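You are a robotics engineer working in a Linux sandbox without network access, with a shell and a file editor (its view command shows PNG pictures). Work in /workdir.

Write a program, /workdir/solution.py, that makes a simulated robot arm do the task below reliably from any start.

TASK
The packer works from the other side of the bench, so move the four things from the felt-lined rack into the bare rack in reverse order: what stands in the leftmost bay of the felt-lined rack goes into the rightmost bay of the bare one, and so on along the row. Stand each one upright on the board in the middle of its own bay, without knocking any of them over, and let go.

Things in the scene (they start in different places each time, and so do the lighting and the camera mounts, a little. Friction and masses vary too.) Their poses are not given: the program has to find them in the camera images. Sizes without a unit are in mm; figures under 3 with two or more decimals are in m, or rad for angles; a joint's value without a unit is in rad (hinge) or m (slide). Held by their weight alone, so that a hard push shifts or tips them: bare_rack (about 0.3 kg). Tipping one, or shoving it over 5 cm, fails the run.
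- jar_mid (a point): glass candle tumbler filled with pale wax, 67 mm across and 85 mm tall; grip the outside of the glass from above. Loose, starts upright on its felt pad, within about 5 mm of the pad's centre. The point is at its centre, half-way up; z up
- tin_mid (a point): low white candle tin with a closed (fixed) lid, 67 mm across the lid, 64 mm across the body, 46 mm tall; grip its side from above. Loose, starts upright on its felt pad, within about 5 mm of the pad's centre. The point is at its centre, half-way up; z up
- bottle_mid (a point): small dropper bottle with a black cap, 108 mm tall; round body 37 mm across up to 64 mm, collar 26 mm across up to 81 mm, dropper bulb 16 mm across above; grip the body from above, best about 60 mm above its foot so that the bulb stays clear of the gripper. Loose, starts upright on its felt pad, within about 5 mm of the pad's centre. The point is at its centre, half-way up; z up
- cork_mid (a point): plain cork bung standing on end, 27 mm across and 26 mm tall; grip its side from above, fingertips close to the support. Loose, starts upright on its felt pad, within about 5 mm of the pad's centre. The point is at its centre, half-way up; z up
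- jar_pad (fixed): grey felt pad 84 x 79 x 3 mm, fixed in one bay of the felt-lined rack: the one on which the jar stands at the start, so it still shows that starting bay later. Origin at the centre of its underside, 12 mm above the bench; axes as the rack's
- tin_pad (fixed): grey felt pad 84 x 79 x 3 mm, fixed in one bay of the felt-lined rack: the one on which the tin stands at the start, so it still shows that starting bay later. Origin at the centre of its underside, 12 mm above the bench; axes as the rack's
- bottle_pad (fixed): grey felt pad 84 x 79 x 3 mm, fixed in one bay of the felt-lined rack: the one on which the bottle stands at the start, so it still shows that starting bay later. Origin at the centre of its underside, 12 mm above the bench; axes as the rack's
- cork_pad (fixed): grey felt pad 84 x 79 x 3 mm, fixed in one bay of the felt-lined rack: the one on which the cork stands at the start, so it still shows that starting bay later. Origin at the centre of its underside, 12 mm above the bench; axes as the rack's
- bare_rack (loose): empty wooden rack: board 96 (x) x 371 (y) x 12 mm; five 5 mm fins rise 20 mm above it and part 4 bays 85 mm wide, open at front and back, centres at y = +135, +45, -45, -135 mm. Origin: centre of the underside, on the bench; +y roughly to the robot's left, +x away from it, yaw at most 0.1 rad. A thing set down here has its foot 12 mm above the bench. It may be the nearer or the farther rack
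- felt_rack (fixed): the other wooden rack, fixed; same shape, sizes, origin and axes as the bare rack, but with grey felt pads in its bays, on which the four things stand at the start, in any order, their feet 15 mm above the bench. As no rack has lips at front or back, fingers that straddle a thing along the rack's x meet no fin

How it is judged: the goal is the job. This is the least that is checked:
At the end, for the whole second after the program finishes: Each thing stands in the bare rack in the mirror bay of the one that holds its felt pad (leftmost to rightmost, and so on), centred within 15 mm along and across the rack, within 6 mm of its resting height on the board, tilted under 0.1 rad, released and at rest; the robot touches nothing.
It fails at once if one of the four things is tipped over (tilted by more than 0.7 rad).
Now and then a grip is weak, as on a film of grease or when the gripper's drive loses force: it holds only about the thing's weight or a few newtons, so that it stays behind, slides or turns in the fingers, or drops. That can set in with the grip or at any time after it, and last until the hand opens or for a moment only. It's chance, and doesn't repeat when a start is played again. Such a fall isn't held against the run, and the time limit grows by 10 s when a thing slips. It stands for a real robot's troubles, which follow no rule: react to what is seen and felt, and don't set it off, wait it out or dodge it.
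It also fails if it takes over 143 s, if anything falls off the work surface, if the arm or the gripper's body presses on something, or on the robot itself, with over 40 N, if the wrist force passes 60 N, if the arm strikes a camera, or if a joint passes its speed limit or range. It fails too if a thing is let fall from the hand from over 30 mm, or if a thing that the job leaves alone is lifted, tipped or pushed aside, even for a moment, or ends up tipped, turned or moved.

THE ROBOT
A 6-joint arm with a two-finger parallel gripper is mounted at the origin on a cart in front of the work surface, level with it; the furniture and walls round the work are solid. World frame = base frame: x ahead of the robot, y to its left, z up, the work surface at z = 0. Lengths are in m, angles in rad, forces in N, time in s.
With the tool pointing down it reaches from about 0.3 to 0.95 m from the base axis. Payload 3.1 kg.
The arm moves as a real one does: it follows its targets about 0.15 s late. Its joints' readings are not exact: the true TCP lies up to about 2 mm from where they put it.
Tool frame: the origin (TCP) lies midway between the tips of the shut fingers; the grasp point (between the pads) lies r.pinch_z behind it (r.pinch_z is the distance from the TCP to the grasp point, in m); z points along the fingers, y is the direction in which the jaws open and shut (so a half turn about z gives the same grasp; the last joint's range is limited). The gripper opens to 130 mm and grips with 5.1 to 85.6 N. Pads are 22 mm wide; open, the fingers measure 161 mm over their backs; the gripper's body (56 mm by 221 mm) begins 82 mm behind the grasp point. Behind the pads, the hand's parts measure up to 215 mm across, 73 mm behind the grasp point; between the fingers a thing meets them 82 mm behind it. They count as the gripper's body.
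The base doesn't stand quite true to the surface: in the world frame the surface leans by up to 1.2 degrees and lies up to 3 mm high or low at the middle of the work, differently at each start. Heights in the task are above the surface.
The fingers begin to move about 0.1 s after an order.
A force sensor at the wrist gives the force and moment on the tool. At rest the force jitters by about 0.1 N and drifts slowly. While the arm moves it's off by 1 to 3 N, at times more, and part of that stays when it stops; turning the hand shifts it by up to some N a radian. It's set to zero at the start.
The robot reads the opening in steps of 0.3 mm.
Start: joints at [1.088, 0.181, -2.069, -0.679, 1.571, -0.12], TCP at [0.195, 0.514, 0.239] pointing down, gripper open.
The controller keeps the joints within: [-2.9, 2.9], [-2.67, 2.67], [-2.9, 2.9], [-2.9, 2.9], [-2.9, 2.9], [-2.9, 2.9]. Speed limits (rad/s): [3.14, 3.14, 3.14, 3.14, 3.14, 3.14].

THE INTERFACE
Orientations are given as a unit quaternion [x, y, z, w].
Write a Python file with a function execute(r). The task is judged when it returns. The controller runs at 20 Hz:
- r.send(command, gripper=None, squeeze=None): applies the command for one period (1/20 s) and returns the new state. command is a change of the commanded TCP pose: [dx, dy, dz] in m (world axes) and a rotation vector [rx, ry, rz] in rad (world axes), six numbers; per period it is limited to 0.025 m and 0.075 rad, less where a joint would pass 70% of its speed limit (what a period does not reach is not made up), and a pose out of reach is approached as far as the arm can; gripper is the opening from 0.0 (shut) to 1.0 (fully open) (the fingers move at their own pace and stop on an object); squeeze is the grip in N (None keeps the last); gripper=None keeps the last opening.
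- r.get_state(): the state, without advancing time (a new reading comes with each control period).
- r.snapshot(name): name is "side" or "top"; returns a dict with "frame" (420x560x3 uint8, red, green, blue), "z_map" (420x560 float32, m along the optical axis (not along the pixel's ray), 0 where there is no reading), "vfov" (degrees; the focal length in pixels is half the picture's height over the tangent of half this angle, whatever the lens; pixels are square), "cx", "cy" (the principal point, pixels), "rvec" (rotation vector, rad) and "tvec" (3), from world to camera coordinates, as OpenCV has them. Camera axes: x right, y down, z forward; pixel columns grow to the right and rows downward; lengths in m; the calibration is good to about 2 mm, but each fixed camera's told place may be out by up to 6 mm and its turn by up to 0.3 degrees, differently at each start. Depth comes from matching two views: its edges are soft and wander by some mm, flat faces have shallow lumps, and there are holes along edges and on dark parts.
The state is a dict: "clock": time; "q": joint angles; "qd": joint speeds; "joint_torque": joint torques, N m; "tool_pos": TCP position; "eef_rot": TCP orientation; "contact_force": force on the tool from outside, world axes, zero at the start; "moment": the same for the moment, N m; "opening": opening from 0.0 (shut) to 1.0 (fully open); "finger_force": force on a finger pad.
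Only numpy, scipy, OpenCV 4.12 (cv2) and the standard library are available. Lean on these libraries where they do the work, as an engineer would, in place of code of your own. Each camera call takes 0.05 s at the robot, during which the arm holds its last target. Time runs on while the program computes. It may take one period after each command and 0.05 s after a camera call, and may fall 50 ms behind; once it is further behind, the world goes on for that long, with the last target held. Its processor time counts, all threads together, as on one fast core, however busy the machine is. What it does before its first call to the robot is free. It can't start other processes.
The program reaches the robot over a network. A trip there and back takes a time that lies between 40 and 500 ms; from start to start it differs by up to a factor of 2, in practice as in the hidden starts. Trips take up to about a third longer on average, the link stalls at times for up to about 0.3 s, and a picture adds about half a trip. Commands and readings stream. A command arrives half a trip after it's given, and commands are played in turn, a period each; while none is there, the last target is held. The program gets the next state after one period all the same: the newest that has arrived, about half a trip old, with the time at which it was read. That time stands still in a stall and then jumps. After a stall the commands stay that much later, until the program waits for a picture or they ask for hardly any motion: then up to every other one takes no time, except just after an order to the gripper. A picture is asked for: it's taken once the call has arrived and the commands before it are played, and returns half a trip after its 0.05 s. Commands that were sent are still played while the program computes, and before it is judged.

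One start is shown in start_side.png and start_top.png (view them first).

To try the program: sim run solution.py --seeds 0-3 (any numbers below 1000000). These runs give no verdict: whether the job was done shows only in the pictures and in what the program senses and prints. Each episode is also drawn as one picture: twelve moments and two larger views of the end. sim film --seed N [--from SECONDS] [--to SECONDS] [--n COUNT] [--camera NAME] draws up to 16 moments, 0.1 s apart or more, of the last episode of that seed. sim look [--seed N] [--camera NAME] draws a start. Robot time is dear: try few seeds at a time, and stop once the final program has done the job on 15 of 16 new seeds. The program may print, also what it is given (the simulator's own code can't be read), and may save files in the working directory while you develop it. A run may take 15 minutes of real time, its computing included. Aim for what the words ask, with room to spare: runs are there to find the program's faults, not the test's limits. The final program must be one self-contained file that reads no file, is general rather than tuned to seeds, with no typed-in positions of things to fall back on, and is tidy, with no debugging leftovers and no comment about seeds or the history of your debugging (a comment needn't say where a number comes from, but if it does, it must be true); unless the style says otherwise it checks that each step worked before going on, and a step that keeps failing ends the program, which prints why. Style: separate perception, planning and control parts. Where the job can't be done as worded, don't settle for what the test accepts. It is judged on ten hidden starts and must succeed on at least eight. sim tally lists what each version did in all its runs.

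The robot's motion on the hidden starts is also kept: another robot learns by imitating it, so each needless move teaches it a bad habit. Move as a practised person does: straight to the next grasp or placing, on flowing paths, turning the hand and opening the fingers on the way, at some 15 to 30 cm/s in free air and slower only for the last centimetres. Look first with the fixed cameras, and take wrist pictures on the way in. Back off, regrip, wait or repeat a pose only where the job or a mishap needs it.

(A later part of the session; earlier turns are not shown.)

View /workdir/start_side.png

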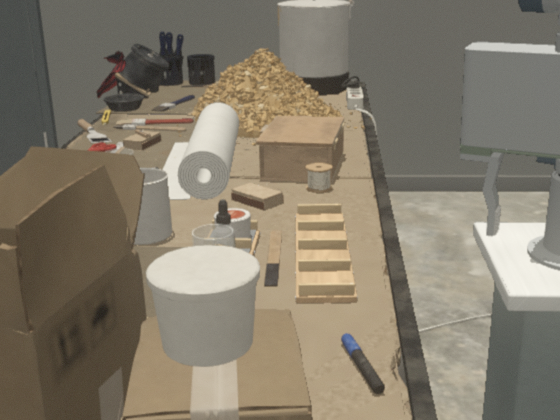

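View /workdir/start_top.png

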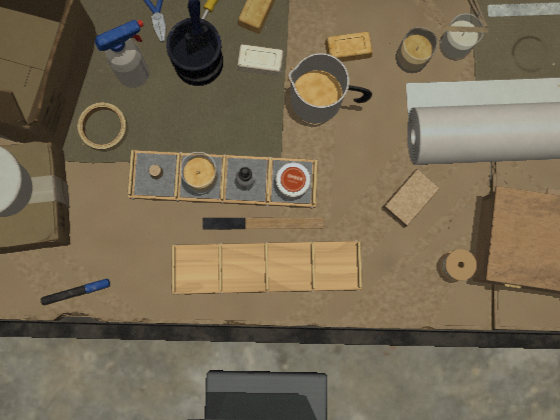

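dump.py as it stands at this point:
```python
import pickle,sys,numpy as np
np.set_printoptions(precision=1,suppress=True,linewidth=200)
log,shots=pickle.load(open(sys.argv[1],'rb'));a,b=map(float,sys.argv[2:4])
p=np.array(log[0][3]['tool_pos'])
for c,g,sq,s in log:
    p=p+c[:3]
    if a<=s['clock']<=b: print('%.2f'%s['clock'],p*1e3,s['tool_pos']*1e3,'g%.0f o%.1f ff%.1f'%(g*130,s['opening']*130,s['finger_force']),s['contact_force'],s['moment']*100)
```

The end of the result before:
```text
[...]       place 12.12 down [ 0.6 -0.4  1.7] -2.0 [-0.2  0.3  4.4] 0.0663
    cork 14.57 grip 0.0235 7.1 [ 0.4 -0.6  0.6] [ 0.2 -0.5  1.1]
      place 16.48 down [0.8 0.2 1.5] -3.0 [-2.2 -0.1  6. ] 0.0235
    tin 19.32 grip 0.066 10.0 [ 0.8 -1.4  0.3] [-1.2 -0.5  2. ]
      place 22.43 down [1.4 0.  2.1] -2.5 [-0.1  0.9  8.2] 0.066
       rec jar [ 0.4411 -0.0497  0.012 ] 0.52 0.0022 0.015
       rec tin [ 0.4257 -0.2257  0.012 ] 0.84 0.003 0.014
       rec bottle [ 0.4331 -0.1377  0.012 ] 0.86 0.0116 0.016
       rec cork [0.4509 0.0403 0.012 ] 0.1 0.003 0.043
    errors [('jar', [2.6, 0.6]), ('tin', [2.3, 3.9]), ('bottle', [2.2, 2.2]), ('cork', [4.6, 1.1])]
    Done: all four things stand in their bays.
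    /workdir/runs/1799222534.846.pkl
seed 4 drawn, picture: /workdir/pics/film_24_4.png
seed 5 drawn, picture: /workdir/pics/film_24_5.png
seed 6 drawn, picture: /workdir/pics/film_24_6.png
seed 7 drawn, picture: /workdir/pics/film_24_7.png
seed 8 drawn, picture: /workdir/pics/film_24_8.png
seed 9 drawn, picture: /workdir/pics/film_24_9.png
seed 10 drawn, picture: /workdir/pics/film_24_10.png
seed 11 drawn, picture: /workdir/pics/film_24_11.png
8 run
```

```bash
cd /workdir; echo S4; python3 dump.py runs/1799222497.425.pkl 4.2 5.6;echo S5; python3 dump.py runs/1799222442.844.pkl 4.4 6.4; echo S10; python3 dump.py runs/1799222542.871.pkl 15.2 16.2; echo S6; python3 dump.py runs/1799222473.339.pkl 0 1.5; sim film --seed 5 --from 5 --to 6.5 --n 16 --camera side; sim tally
```

View /workdir/pics/film_24_5.png

```text
S4
4.22 [629.1 172.1  60.8] [630.6 172.6  64.3] g0 o97.0 ff0.0 [ 1.1 -0.8  0.2] [-3.5 -4.1  0.6]
4.27 [629.1 172.1  60.8] [630.5 172.6  64.2] g0 o97.0 ff0.0 [ 1.  -0.7 -0.1] [-4.  -3.5  0.5]
4.31 [629.1 172.1  60.8] [630.4 172.6  64.1] g0 o97.0 ff0.0 [ 0.7 -0.9  0.2] [-4.  -3.2  0.4]
4.37 [629.1 172.1  60.8] [630.3 172.6  64. ] g0 o88.8 ff0.0 [ 1.  -0.9  0. ] [-4.2 -3.8 -0.6]
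4.42 [629.1 172.1  60.8] [630.2 172.6  63.9] g0 o76.2 ff0.0 [ 0.9 -0.8  0.1] [-4.  -2.9 -0.2]
4.46 [629.1 172.1  60.8] [630.1 172.6  63.8] g0 o66.0 ff13.5 [ 1.8 -0.3 -1.5] [  1.1 -27.7  -0.7]
4.50 [629.1 172.1  62. ] [630.2 172.6  63.8] g0 o66.0 ff12.0 [ 1.  -0.6  0.4] [-3.   1.2  0.4]
4.56 [629.1 172.1  65.3] [630.1 172.6  63.8] g0 o66.0 ff12.0 [ 1.  -0.7  0.7] [-4.5 -1.1  1.9]
4.62 [629.2 172.1  70.9] [630.1 172.6  63.8] g0 o66.0 ff12.0 [ 0.9 -0.8  0.9] [-3.4 -2.1  1.8]
4.66 [629.2 172.2  78.7] [630.1 172.6  63.8] g0 o66.0 ff12.0 [ 1.5 -0.7  0.5] [-3.8  9.7  0.5]
4.71 [629.3 172.2  88.7] [630.  172.6  63.7] g0 o66.0 ff12.0 [ 0.8 -0.7  1.5] [-4.  10.5 -0.2]
4.77 [629.5 172.2  99.2] [630.  172.6  63.7] g0 o66.0 ff12.0 [ 0.6 -0.8  1.5] [-4.4 10.4  0.5]
4.80 [629.4 172.  108.3] [630.  172.6  63.7] g0 o66.0 ff12.0 [ 0.6 -0.9  1.3] [-4.1 10.3  0.5]
4.86 [628.  170.2 115.7] [629.9 172.5  63.8] g0 o66.0 ff12.0 [ 2.1 -0.5  0.2] [ -0.2 -12.2   0.1]
4.91 [624.5 165.6 120.8] [628.9 172.3  64.7] g0 o65.7 ff12.0 [ 1.7 -0.6 -2.5] [ -1.6 -12.6   0.3]
4.95 [619.  158.4 124.4] [627.8 171.9  66.9] g0 o65.7 ff12.0 [ 0.1 -0.3 -2.5] [-2.7 -0.1  0.5]
5.02 [611.8 149.1 126.7] [627.5 171.5  74.4] g0 o65.7 ff12.0 [ 0.9 -0.6 -2.4] [-2.   0.8  0.7]
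5.06 [603.5 138.3 128.1] [627.9 171.4  81.3] g0 o65.4 ff12.0 [ 0.4 -0.1 -2.3] [-7.7  7.   0.7]
5.12 [595.  127.3 128.9] [628.4 171.7  92. ] g0 o65.1 ff12.0 [ 1.1 -0.9 -1.6] [-2.9  2.   0.2]
5.17 [586.4 116.2 129.3] [628.3 172.1 101.2] g0 o56.3 ff2.4 [-3.5 -1.5  5.4] [-16.   99.9   0.3]
5.21 [586.4 116.2 129.3] [627.5 172.7 108.2] g97 o31.4 ff0.0 [ 2.7 -0.3  0.1] [  0.2 -14.7   0.1]
5.27 [586.4 116.2 129.3] [625.8 170.7 117.1] g97 o9.1 ff0.0 [2.9 0.8 1.3] [  9.7 -14.9  -0.5]
5.32 [586.4 116.2 129.3] [622.5 165.2 122.9] g97 o3.2 ff0.0 [2.5 0.6 1.7] [  6.7 -14.   -0.1]
5.36 [586.4 116.2 129.3] [617.7 159.  125.9] g97 o1.5 ff0.0 [1.2 1.4 1.1] [  6.7 -13.7   1. ]
5.42 [586.4 116.2 129.3] [608.9 148.4 128. ] g97 o0.6 ff0.0 [ 0.7  0.3 -0.5] [ 2. -5.  0.]
5.46 [586.4 116.2 129.3] [602.5 140.  129.2] g97 o0.6 ff0.0 [-0.2 -1.3 -0.2] [-4.3  2.4  0.6]
5.52 [586.4 116.2 129.3] [595.6 127.7 130.3] g97 o0.9 ff0.0 [-0.3 -3.5 -0.8] [-39.4   8.7   1.9]
5.57 [586.4 116.2 129.3] [592.  122.1 130.8] g97 o8.8 ff0.0 [ 0.4 -1.1  0.4] [-12.1   4.7   1.3]
S5
4.41 [611.6 167.9  64. ] [613.1 167.4  66.6] g0 o67.1 ff0.0 [-0.2 -0.2  0.1] [-6.9  5.   1.4]
4.47 [611.6 167.9  64. ] [613.1 167.6  65.7] g0 o66.0 ff0.0 [-0.6 -0.1  0.2] [-5.3  3.9  0.6]
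4.52 [611.6 167.9  64. ] [613.  167.8  65.4] g0 o56.9 ff0.0 [-0.4 -0.5  0.4] [-5.5  4.3  1. ]
4.56 [611.6 167.9  64. ] [613.  168.   65.2] g0 o46.3 ff0.0 [-0.4 -0.4  0.2] [-6.3  5.7  0.3]
4.62 [611.6 167.9  64. ] [612.9 168.1  65.1] g0 o32.5 ff7.6 [-1.  -0.6  0.8] [-9.4 14.5  1.2]
4.67 [611.6 167.9  65.1] [612.9 168.1  65.1] g0 o32.2 ff7.5 [-0.1 -0.2  0.6] [-7.5 -0.4  1.4]
4.71 [611.6 167.8  68.5] [612.9 168.1  65.1] g0 o32.2 ff7.6 [-0.1 -0.6  1. ] [-6.9 -1.9  1.1]
4.76 [611.5 167.7  74. ] [612.9 168.   65.1] g0 o32.2 ff7.6 [ 0.1 -0.5  0.9] [-7.3 -1.9  0.6]
4.81 [611.5 167.6  81.8] [612.9 168.1  65.1] g0 o32.2 ff7.6 [-0.1 -0.5  0.8] [-7.3 -3.8  1.6]
4.87 [611.4 167.4  91.7] [612.4 168.   65.2] g0 o32.2 ff7.3 [-0.6 -0.4 -1.6] [-7.3  1.   0.4]
4.91 [611.4 167.3 103.1] [611.4 167.8  66.3] g0 o32.2 ff7.3 [-0.4  0.1 -3.1] [-4.5  1.8  1.5]
4.97 [611.3 167.1 113.3] [610.  167.5  70.5] g0 o32.2 ff7.3 [-1.7  0.1 -3.2] [-6.2  8.6  1. ]
5.01 [611.3 166.9 122.2] [609.6 167.5  75.6] g0 o32.2 ff7.3 [-1.2 -0.3 -2.9] [-5.2  7.1  0.1]
5.06 [611.2 166.8 129.8] [609.8 167.5  84. ] g0 o32.2 ff7.3 [-0.5  0.4 -1.8] [-5.6  3.6  1.2]
5.11 [610.4 165.5 135.7] [610.2 167.6  93.7] g0 o32.2 ff7.3 [ 0.   0.6 -1.1] [-5.4  2.6  0.9]
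5.16 [607.3 161.  138.6] [610.5 167.6 103.6] g0 o32.2 ff7.3 [ 1.1 -0.5  0.2] [-5.9  4.1  0.7]
5.21 [602.6 154.3 139.7] [610.7 167.7 112.9] g0 o32.2 ff7.3 [-0.1 -1.   0.4] [-6.5  2.6  0.8]
5.26 [596.6 145.6 139.7] [610.5 167.7 121.2] g0 o32.2 ff7.3 [ 0.7 -0.2 -0.1] [-3.9 -2.6  1.5]
5.31 [589.3 135.2 139. ] [609.5 167.3 128. ] g0 o32.2 ff7.3 [ 0.8 -0.6 -0.5] [-5.8 -4.1  1. ]
5.35 [581.4 123.8 137.8] [608.7 165.1 132.8] g0 o32.2 ff7.3 [ 1.   2.5 -0.8] [14.4 -8.   1.2]
5.41 [573.5 112.5 136.3] [605.8 159.2 137.5] g0 o32.2 ff7.4 [1.8 1.5 0.7] [  7.5 -12.3   0.4]
5.47 [565.7 101.1 134.7] [599.1 150.2 138.3] g0 o32.2 ff7.3 [ 0.2  1.2 -1.6] [ 2.1 -0.8  1.3]
5.50 [557.8  89.8 133. ] [594.7 144.1 138.2] g0 o32.2 ff7.3 [-0.3  0.8 -0.8] [0.1 0.5 1.2]
5.57 [549.9  78.5 131.1] [585.6 130.6 137.5] g0 o32.2 ff7.3 [ 0.6 -0.7 -1. ] [-2.4  0.5  1.3]
5.61 [542.1  67.3 129.2] [579.6 121.6 136.7] g0 o32.2 ff7.3 [ 0.3 -0.  -1.8] [-3.7  2.4  0.7]
5.66 [534.2  56.  127.2] [572.  110.4 135.3] g0 o32.2 ff7.3 [-1.1 -0.7 -1.5] [-4.3  3.6  0.1]
5.71 [526.4  44.7 125.1] [564.3  99.2 133.8] g0 o32.2 ff7.3 [-0.3 -0.3  0.3] [-7.7  2.6  2.2]
5.76 [518.5  33.4 123. ] [556.6  87.8 132.1] g0 o32.2 ff7.3 [-0.7  0.  -0.8] [-5.5  2.3  2.3]
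5.81 [510.7  22.2 120.9] [548.8  76.5 130.3] g0 o32.2 ff7.3 [-0.5 -0.9  0.7] [-7.5  3.9  1.1]
5.86 [502.9  10.9 118.6] [541.1  65.1 128.5] g0 o24.9 ff8.1 [ 0.3 -1.   1.2] [-4.1 -6.7 -0.6]
5.91 [502.9  10.9 118.6] [533.1  53.7 126.3] g67 o24.9 ff8.1 [-1.4 -0.3  0.1] [-5.7  4.9  0.4]
5.96 [502.9  10.9 118.6] [525.3  42.3 124.3] g67 o24.9 ff8.1 [-0.9 -0.6  0.3] [-5.8  1.3  0.3]
6.02 [502.9  10.9 118.6] [516.3  29.  121.8] g67 o24.9 ff8.1 [-1.6 -0.7 -1.7] [-2.5 14.2  1. ]
6.06 [502.9  10.9 118.6] [511.1  19.8 120.3] g67 o25.5 ff0.0 [-2.3 -5.1 -0.6] [-36.2  17.9   1.5]
6.11 [502.9  10.9 118.6] [507.7  15.2 119.6] g67 o33.1 ff0.0 [-1.6 -0.4 -0.7] [-4.  13.4  0.9]
6.17 [502.9  10.9 118.6] [505.7  12.2 119.4] g67 o48.1 ff0.0 [-0.7 -1.7  0.1] [-16.1   7.4   0.9]
6.21 [502.9  10.9 119.7] [505.   11.4 119.3] g67 o58.6 ff0.0 [-0.8 -0.9 -0.2] [-7.1  7.2  0.9]
6.27 [502.8  10.9 122.8] [504.4  11.  119.3] g67 o64.5 ff0.0 [-0.5 -0.4 -0.3] [-6.5  4.  -0.3]
6.31 [502.8  10.8 128.1] [504.2  11.  119.2] g67 o66.0 ff0.0 [-0.4 -0.6 -0.4] [-7.6  3.8  0.1]
6.36 [502.6  10.  134.7] [504.   11.4 119.5] g67 o66.5 ff0.0 [-0.6 -0.5 -0.8] [-6.4  6.5  0.6]
S10
15.22 [620.6  85.4  59.1] [621.7  85.6  60.5] g0 o50.7 ff0.0 [ 0.1 -0.6 -0.2] [-0.   0.4 -2.8]
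15.28 [620.6  85.4  59.1] [621.7  85.6  60.3] g0 o36.9 ff1.2 [ 0.8 -0.8 -1.5] [  0.7 -39.   -3.1]
15.33 [620.6  85.4  59.1] [621.8  85.6  60.2] g0 o35.2 ff8.0 [ 0.3 -0.9  0.5] [-1.6  1.9 -1.3]
15.38 [620.6  85.4  60.2] [621.8  85.6  60.2] g0 o35.2 ff8.0 [-1.  -0.8  1.5] [-2.2 18.9 -3. ]
15.43 [620.6  85.3  63.5] [621.8  85.6  60.2] g0 o35.2 ff8.0 [-0.6 -0.8  1.7] [-3.9 19.9 -1.1]
15.47 [620.6  85.2  69. ] [621.8  85.6  60.2] g0 o35.2 ff8.0 [-0.5 -0.9  2.2] [-3.5 20.3 -3.2]
15.52 [620.7  85.1  76.7] [621.7  85.7  60.1] g0 o35.5 ff3.4 [ 0.2 -0.8 -0.1] [-0.7 -4.8 -3. ]
15.57 [620.7  85.   86.6] [621.7  85.7  60.1] g0 o35.8 ff2.7 [ 0.8 -0.6 -0.3] [  0.4 -11.4  -2. ]
15.62 [620.8  84.8  97.9] [620.8  85.6  60.8] g0 o35.5 ff2.6 [-0.1 -0.9 -1. ] [-0.6  0.9 -2.4]
15.67 [620.8  84.7 108.2] [619.8  85.6  62.9] g0 o34.3 ff1.9 [-0.6 -0.9 -0.1] [-1.   3.1 -2. ]
15.72 [620.9  84.6 117.2] [619.4  85.6  69. ] g0 o28.4 ff2.6 [-0.9 -0.8  1. ] [ 0.5 -3.2 -3.9]
15.77 [620.9  84.6 117.2] [619.6  85.6  75.3] g67 o24.9 ff2.3 [ 0.4 -1.9 -0.1] [ 0.7 -5.5 -2.6]
15.82 [620.9  84.6 117.2] [619.5  85.6  85.5] g67 o24.9 ff2.5 [ 1.1 -0.7 -1.1] [-0.2  1.8 -2.9]
15.88 [620.9  84.6 117.2] [620.   85.6  97. ] g67 o19.1 ff0.0 [ 0.6 -1.3  0.1] [ 0.3  2.4 -3. ]
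15.93 [620.9  84.6 117.2] [620.9  85.7 105.6] g67 o15.8 ff2.6 [ 0.2 -0.6  1.9] [ 1.4 -0.8 -2.8]
15.97 [620.9  84.6 117.2] [621.2  85.7 110.3] g67 o20.5 ff0.0 [-0.5 -0.9  2.5] [ 0.4 -2.2 -3. ]
16.02 [620.9  84.6 117.2] [621.   85.7 113.3] g67 o32.0 ff0.0 [ 0.3 -1.   1.2] [-0.4  0.2 -1.2]
16.07 [620.9  84.6 117.2] [620.8  85.6 114.5] g67 o43.4 ff0.0 [ 0.2 -1.2  0.5] [-0.4  1.1 -1.7]
16.13 [620.9  84.6 117.2] [620.6  85.6 115.5] g67 o60.1 ff0.0 [-0.1 -0.9 -0. ] [-0.3  1.  -2.6]
16.18 [620.9  84.5 118.3] [620.7  85.6 115.8] g67 o64.2 ff0.0 [-0.1 -1.  -0.3] [ 0.8 -1.  -2.5]
S6
0.33 [194.3 511.7 233.7] [193.4 512.3 234. ] g130 o129.9 ff0.0 [-0.1 -0.1  0.4] [ 0.7 -0.1 -0.1]
0.38 [196.8 509.9 232.8] [193.4 512.3 233.9] g130 o129.9 ff0.0 [-0.   0.   0.2] [ 0.2 -1.   0.3]
0.43 [201.1 507.1 231.3] [193.9 512.5 234.2] g130 o129.9 ff0.0 [-0.3  1.   0.4] [ 4.3  1.7 -0.3]
0.47 [207.1 503.  229.2] [194.8 512.5 234.5] g130 o129.9 ff0.0 [-0.2  0.1 -0.2] [ 3.3  3.6 -0.1]
0.52 [214.8 497.8 226.6] [196.2 512.  234.7] g130 o129.9 ff0.0 [-1.   0.2  0.7] [ 2.1  7.  -0.5]
0.57 [224.2 491.4 223.3] [199.7 510.2 234.3] g130 o129.9 ff0.0 [-0.4  0.9  0.6] [ 3.4  6.8 -0.3]
0.62 [235.  484.2 219.6] [204.2 507.4 233.3] g130 o129.9 ff0.0 [-0.9  1.   0.5] [ 4.   8.7 -1. ]
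0.68 [245.8 476.9 215.8] [210.3 503.5 231.6] g130 o129.9 ff0.0 [-0.6  1.   0.1] [ 4.6  8.9 -1.5]
0.73 [256.7 469.5 212.1] [219.3 497.5 229.2] g130 o129.9 ff0.0 [-1.   0.7  1.6] [ 4.9  7.2 -0.8]
0.78 [267.5 462.2 208.3] [226.9 492.5 227.3] g130 o129.9 ff0.0 [-1.7 -0.8  2.8] [-0.1  6.2 -0.9]
0.83 [278.3 454.9 204.6] [238.5 484.9 223.7] g130 o129.9 ff0.0 [-0.   0.6  1.3] [-0.4  1.8  0.1]
0.88 [289.2 447.6 200.8] [247.1 479.1 220.8] g130 o129.9 ff0.0 [1.  0.2 0.5] [-0.4  3.  -0. ]
0.93 [300.  440.3 197. ] [257.7 472.  217.2] g130 o129.9 ff0.0 [-0.5  0.9 -0.2] [-1.2  1.6 -1.6]
0.95 [310.8 433.  193.3] [263.1 468.4 215.4] g130 o129.9 ff0.0 [-0.6  1.7 -0.6] [-2.1  2.4 -1.4]
0.95 [321.7 425.6 189.5] [263.1 468.4 215.4] g130 o129.9 ff0.0 [-0.6  1.7 -0.6] [-2.1  2.4 -1.4]
0.95 [332.5 418.3 185.7] [263.1 468.4 215.4] g130 o129.9 ff0.0 [-0.6  1.7 -0.6] [-2.1  2.4 -1.4]
0.95 [343.3 411.  181.9] [263.1 468.4 215.4] g130 o129.9 ff0.0 [-0.6  1.7 -0.6] [-2.1  2.4 -1.4]
0.95 [354.2 403.7 178.2] [263.1 468.4 215.4] g130 o129.9 ff0.0 [-0.6  1.7 -0.6] [-2.1  2.4 -1.4]
1.23 [365.  396.4 174.4] [310.8 435.2 199.2] g130 o129.9 ff0.0 [ 2.3 -1.2 -0.2] [-10.7 -10.   -2.3]
1.27 [375.8 389.1 170.6] [312.5 434.4 198.7] g130 o129.9 ff0.0 [-0.  -0.5  0.6] [-3.2  2.8 -2.9]
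1.32 [386.6 381.8 166.8] [313.7 434.5 197.6] g57 o129.9 ff0.0 [-9.6  8.7  1.6] [ 91.2 124.5   1.4]
1.38 [368.2 395.1 174.6] [321.9 429.1 194.9] g57 o129.9 ff0.0 [-1.2  0.7  0.5] [ 9.3 15.3 -0.7]
1.43 [368.2 395.1 174.6] [329.1 424.4 192.3] g57 o129.9 ff0.0 [-1.3  1.2  0.9] [ 1.6  9.  -1.2]
1.48 [368.3 395.1 175.6] [340.4 416.8 188.2] g57 o129.9 ff0.0 [-1.1  0.4  0.7] [-0.3  5.3 -0.8]
picture: /workdir/pics/part_0_5.png
version 1, cap.py: 10 runs, on seeds 0-9; peak wrist force 0 N, highest fall 0 mm, largest shift of a thing to be left alone 0 mm
version 2, cap2.py: 2 runs, on seeds 10-11; peak wrist force 3 N, highest fall 0 mm, largest shift of a thing to be left alone 0 mm
version 3, dev.py: 4 runs, on seeds 0-3; peak wrist force 41 N, highest fall 0 mm, largest shift of a thing to be left alone 0 mm
version 4, dev.py: 8 runs, on seeds 4-11; peak wrist force 22 N, highest fall 39 mm, largest shift of a thing to be left alone 5 mm
The program as it stands hasn't run.
```

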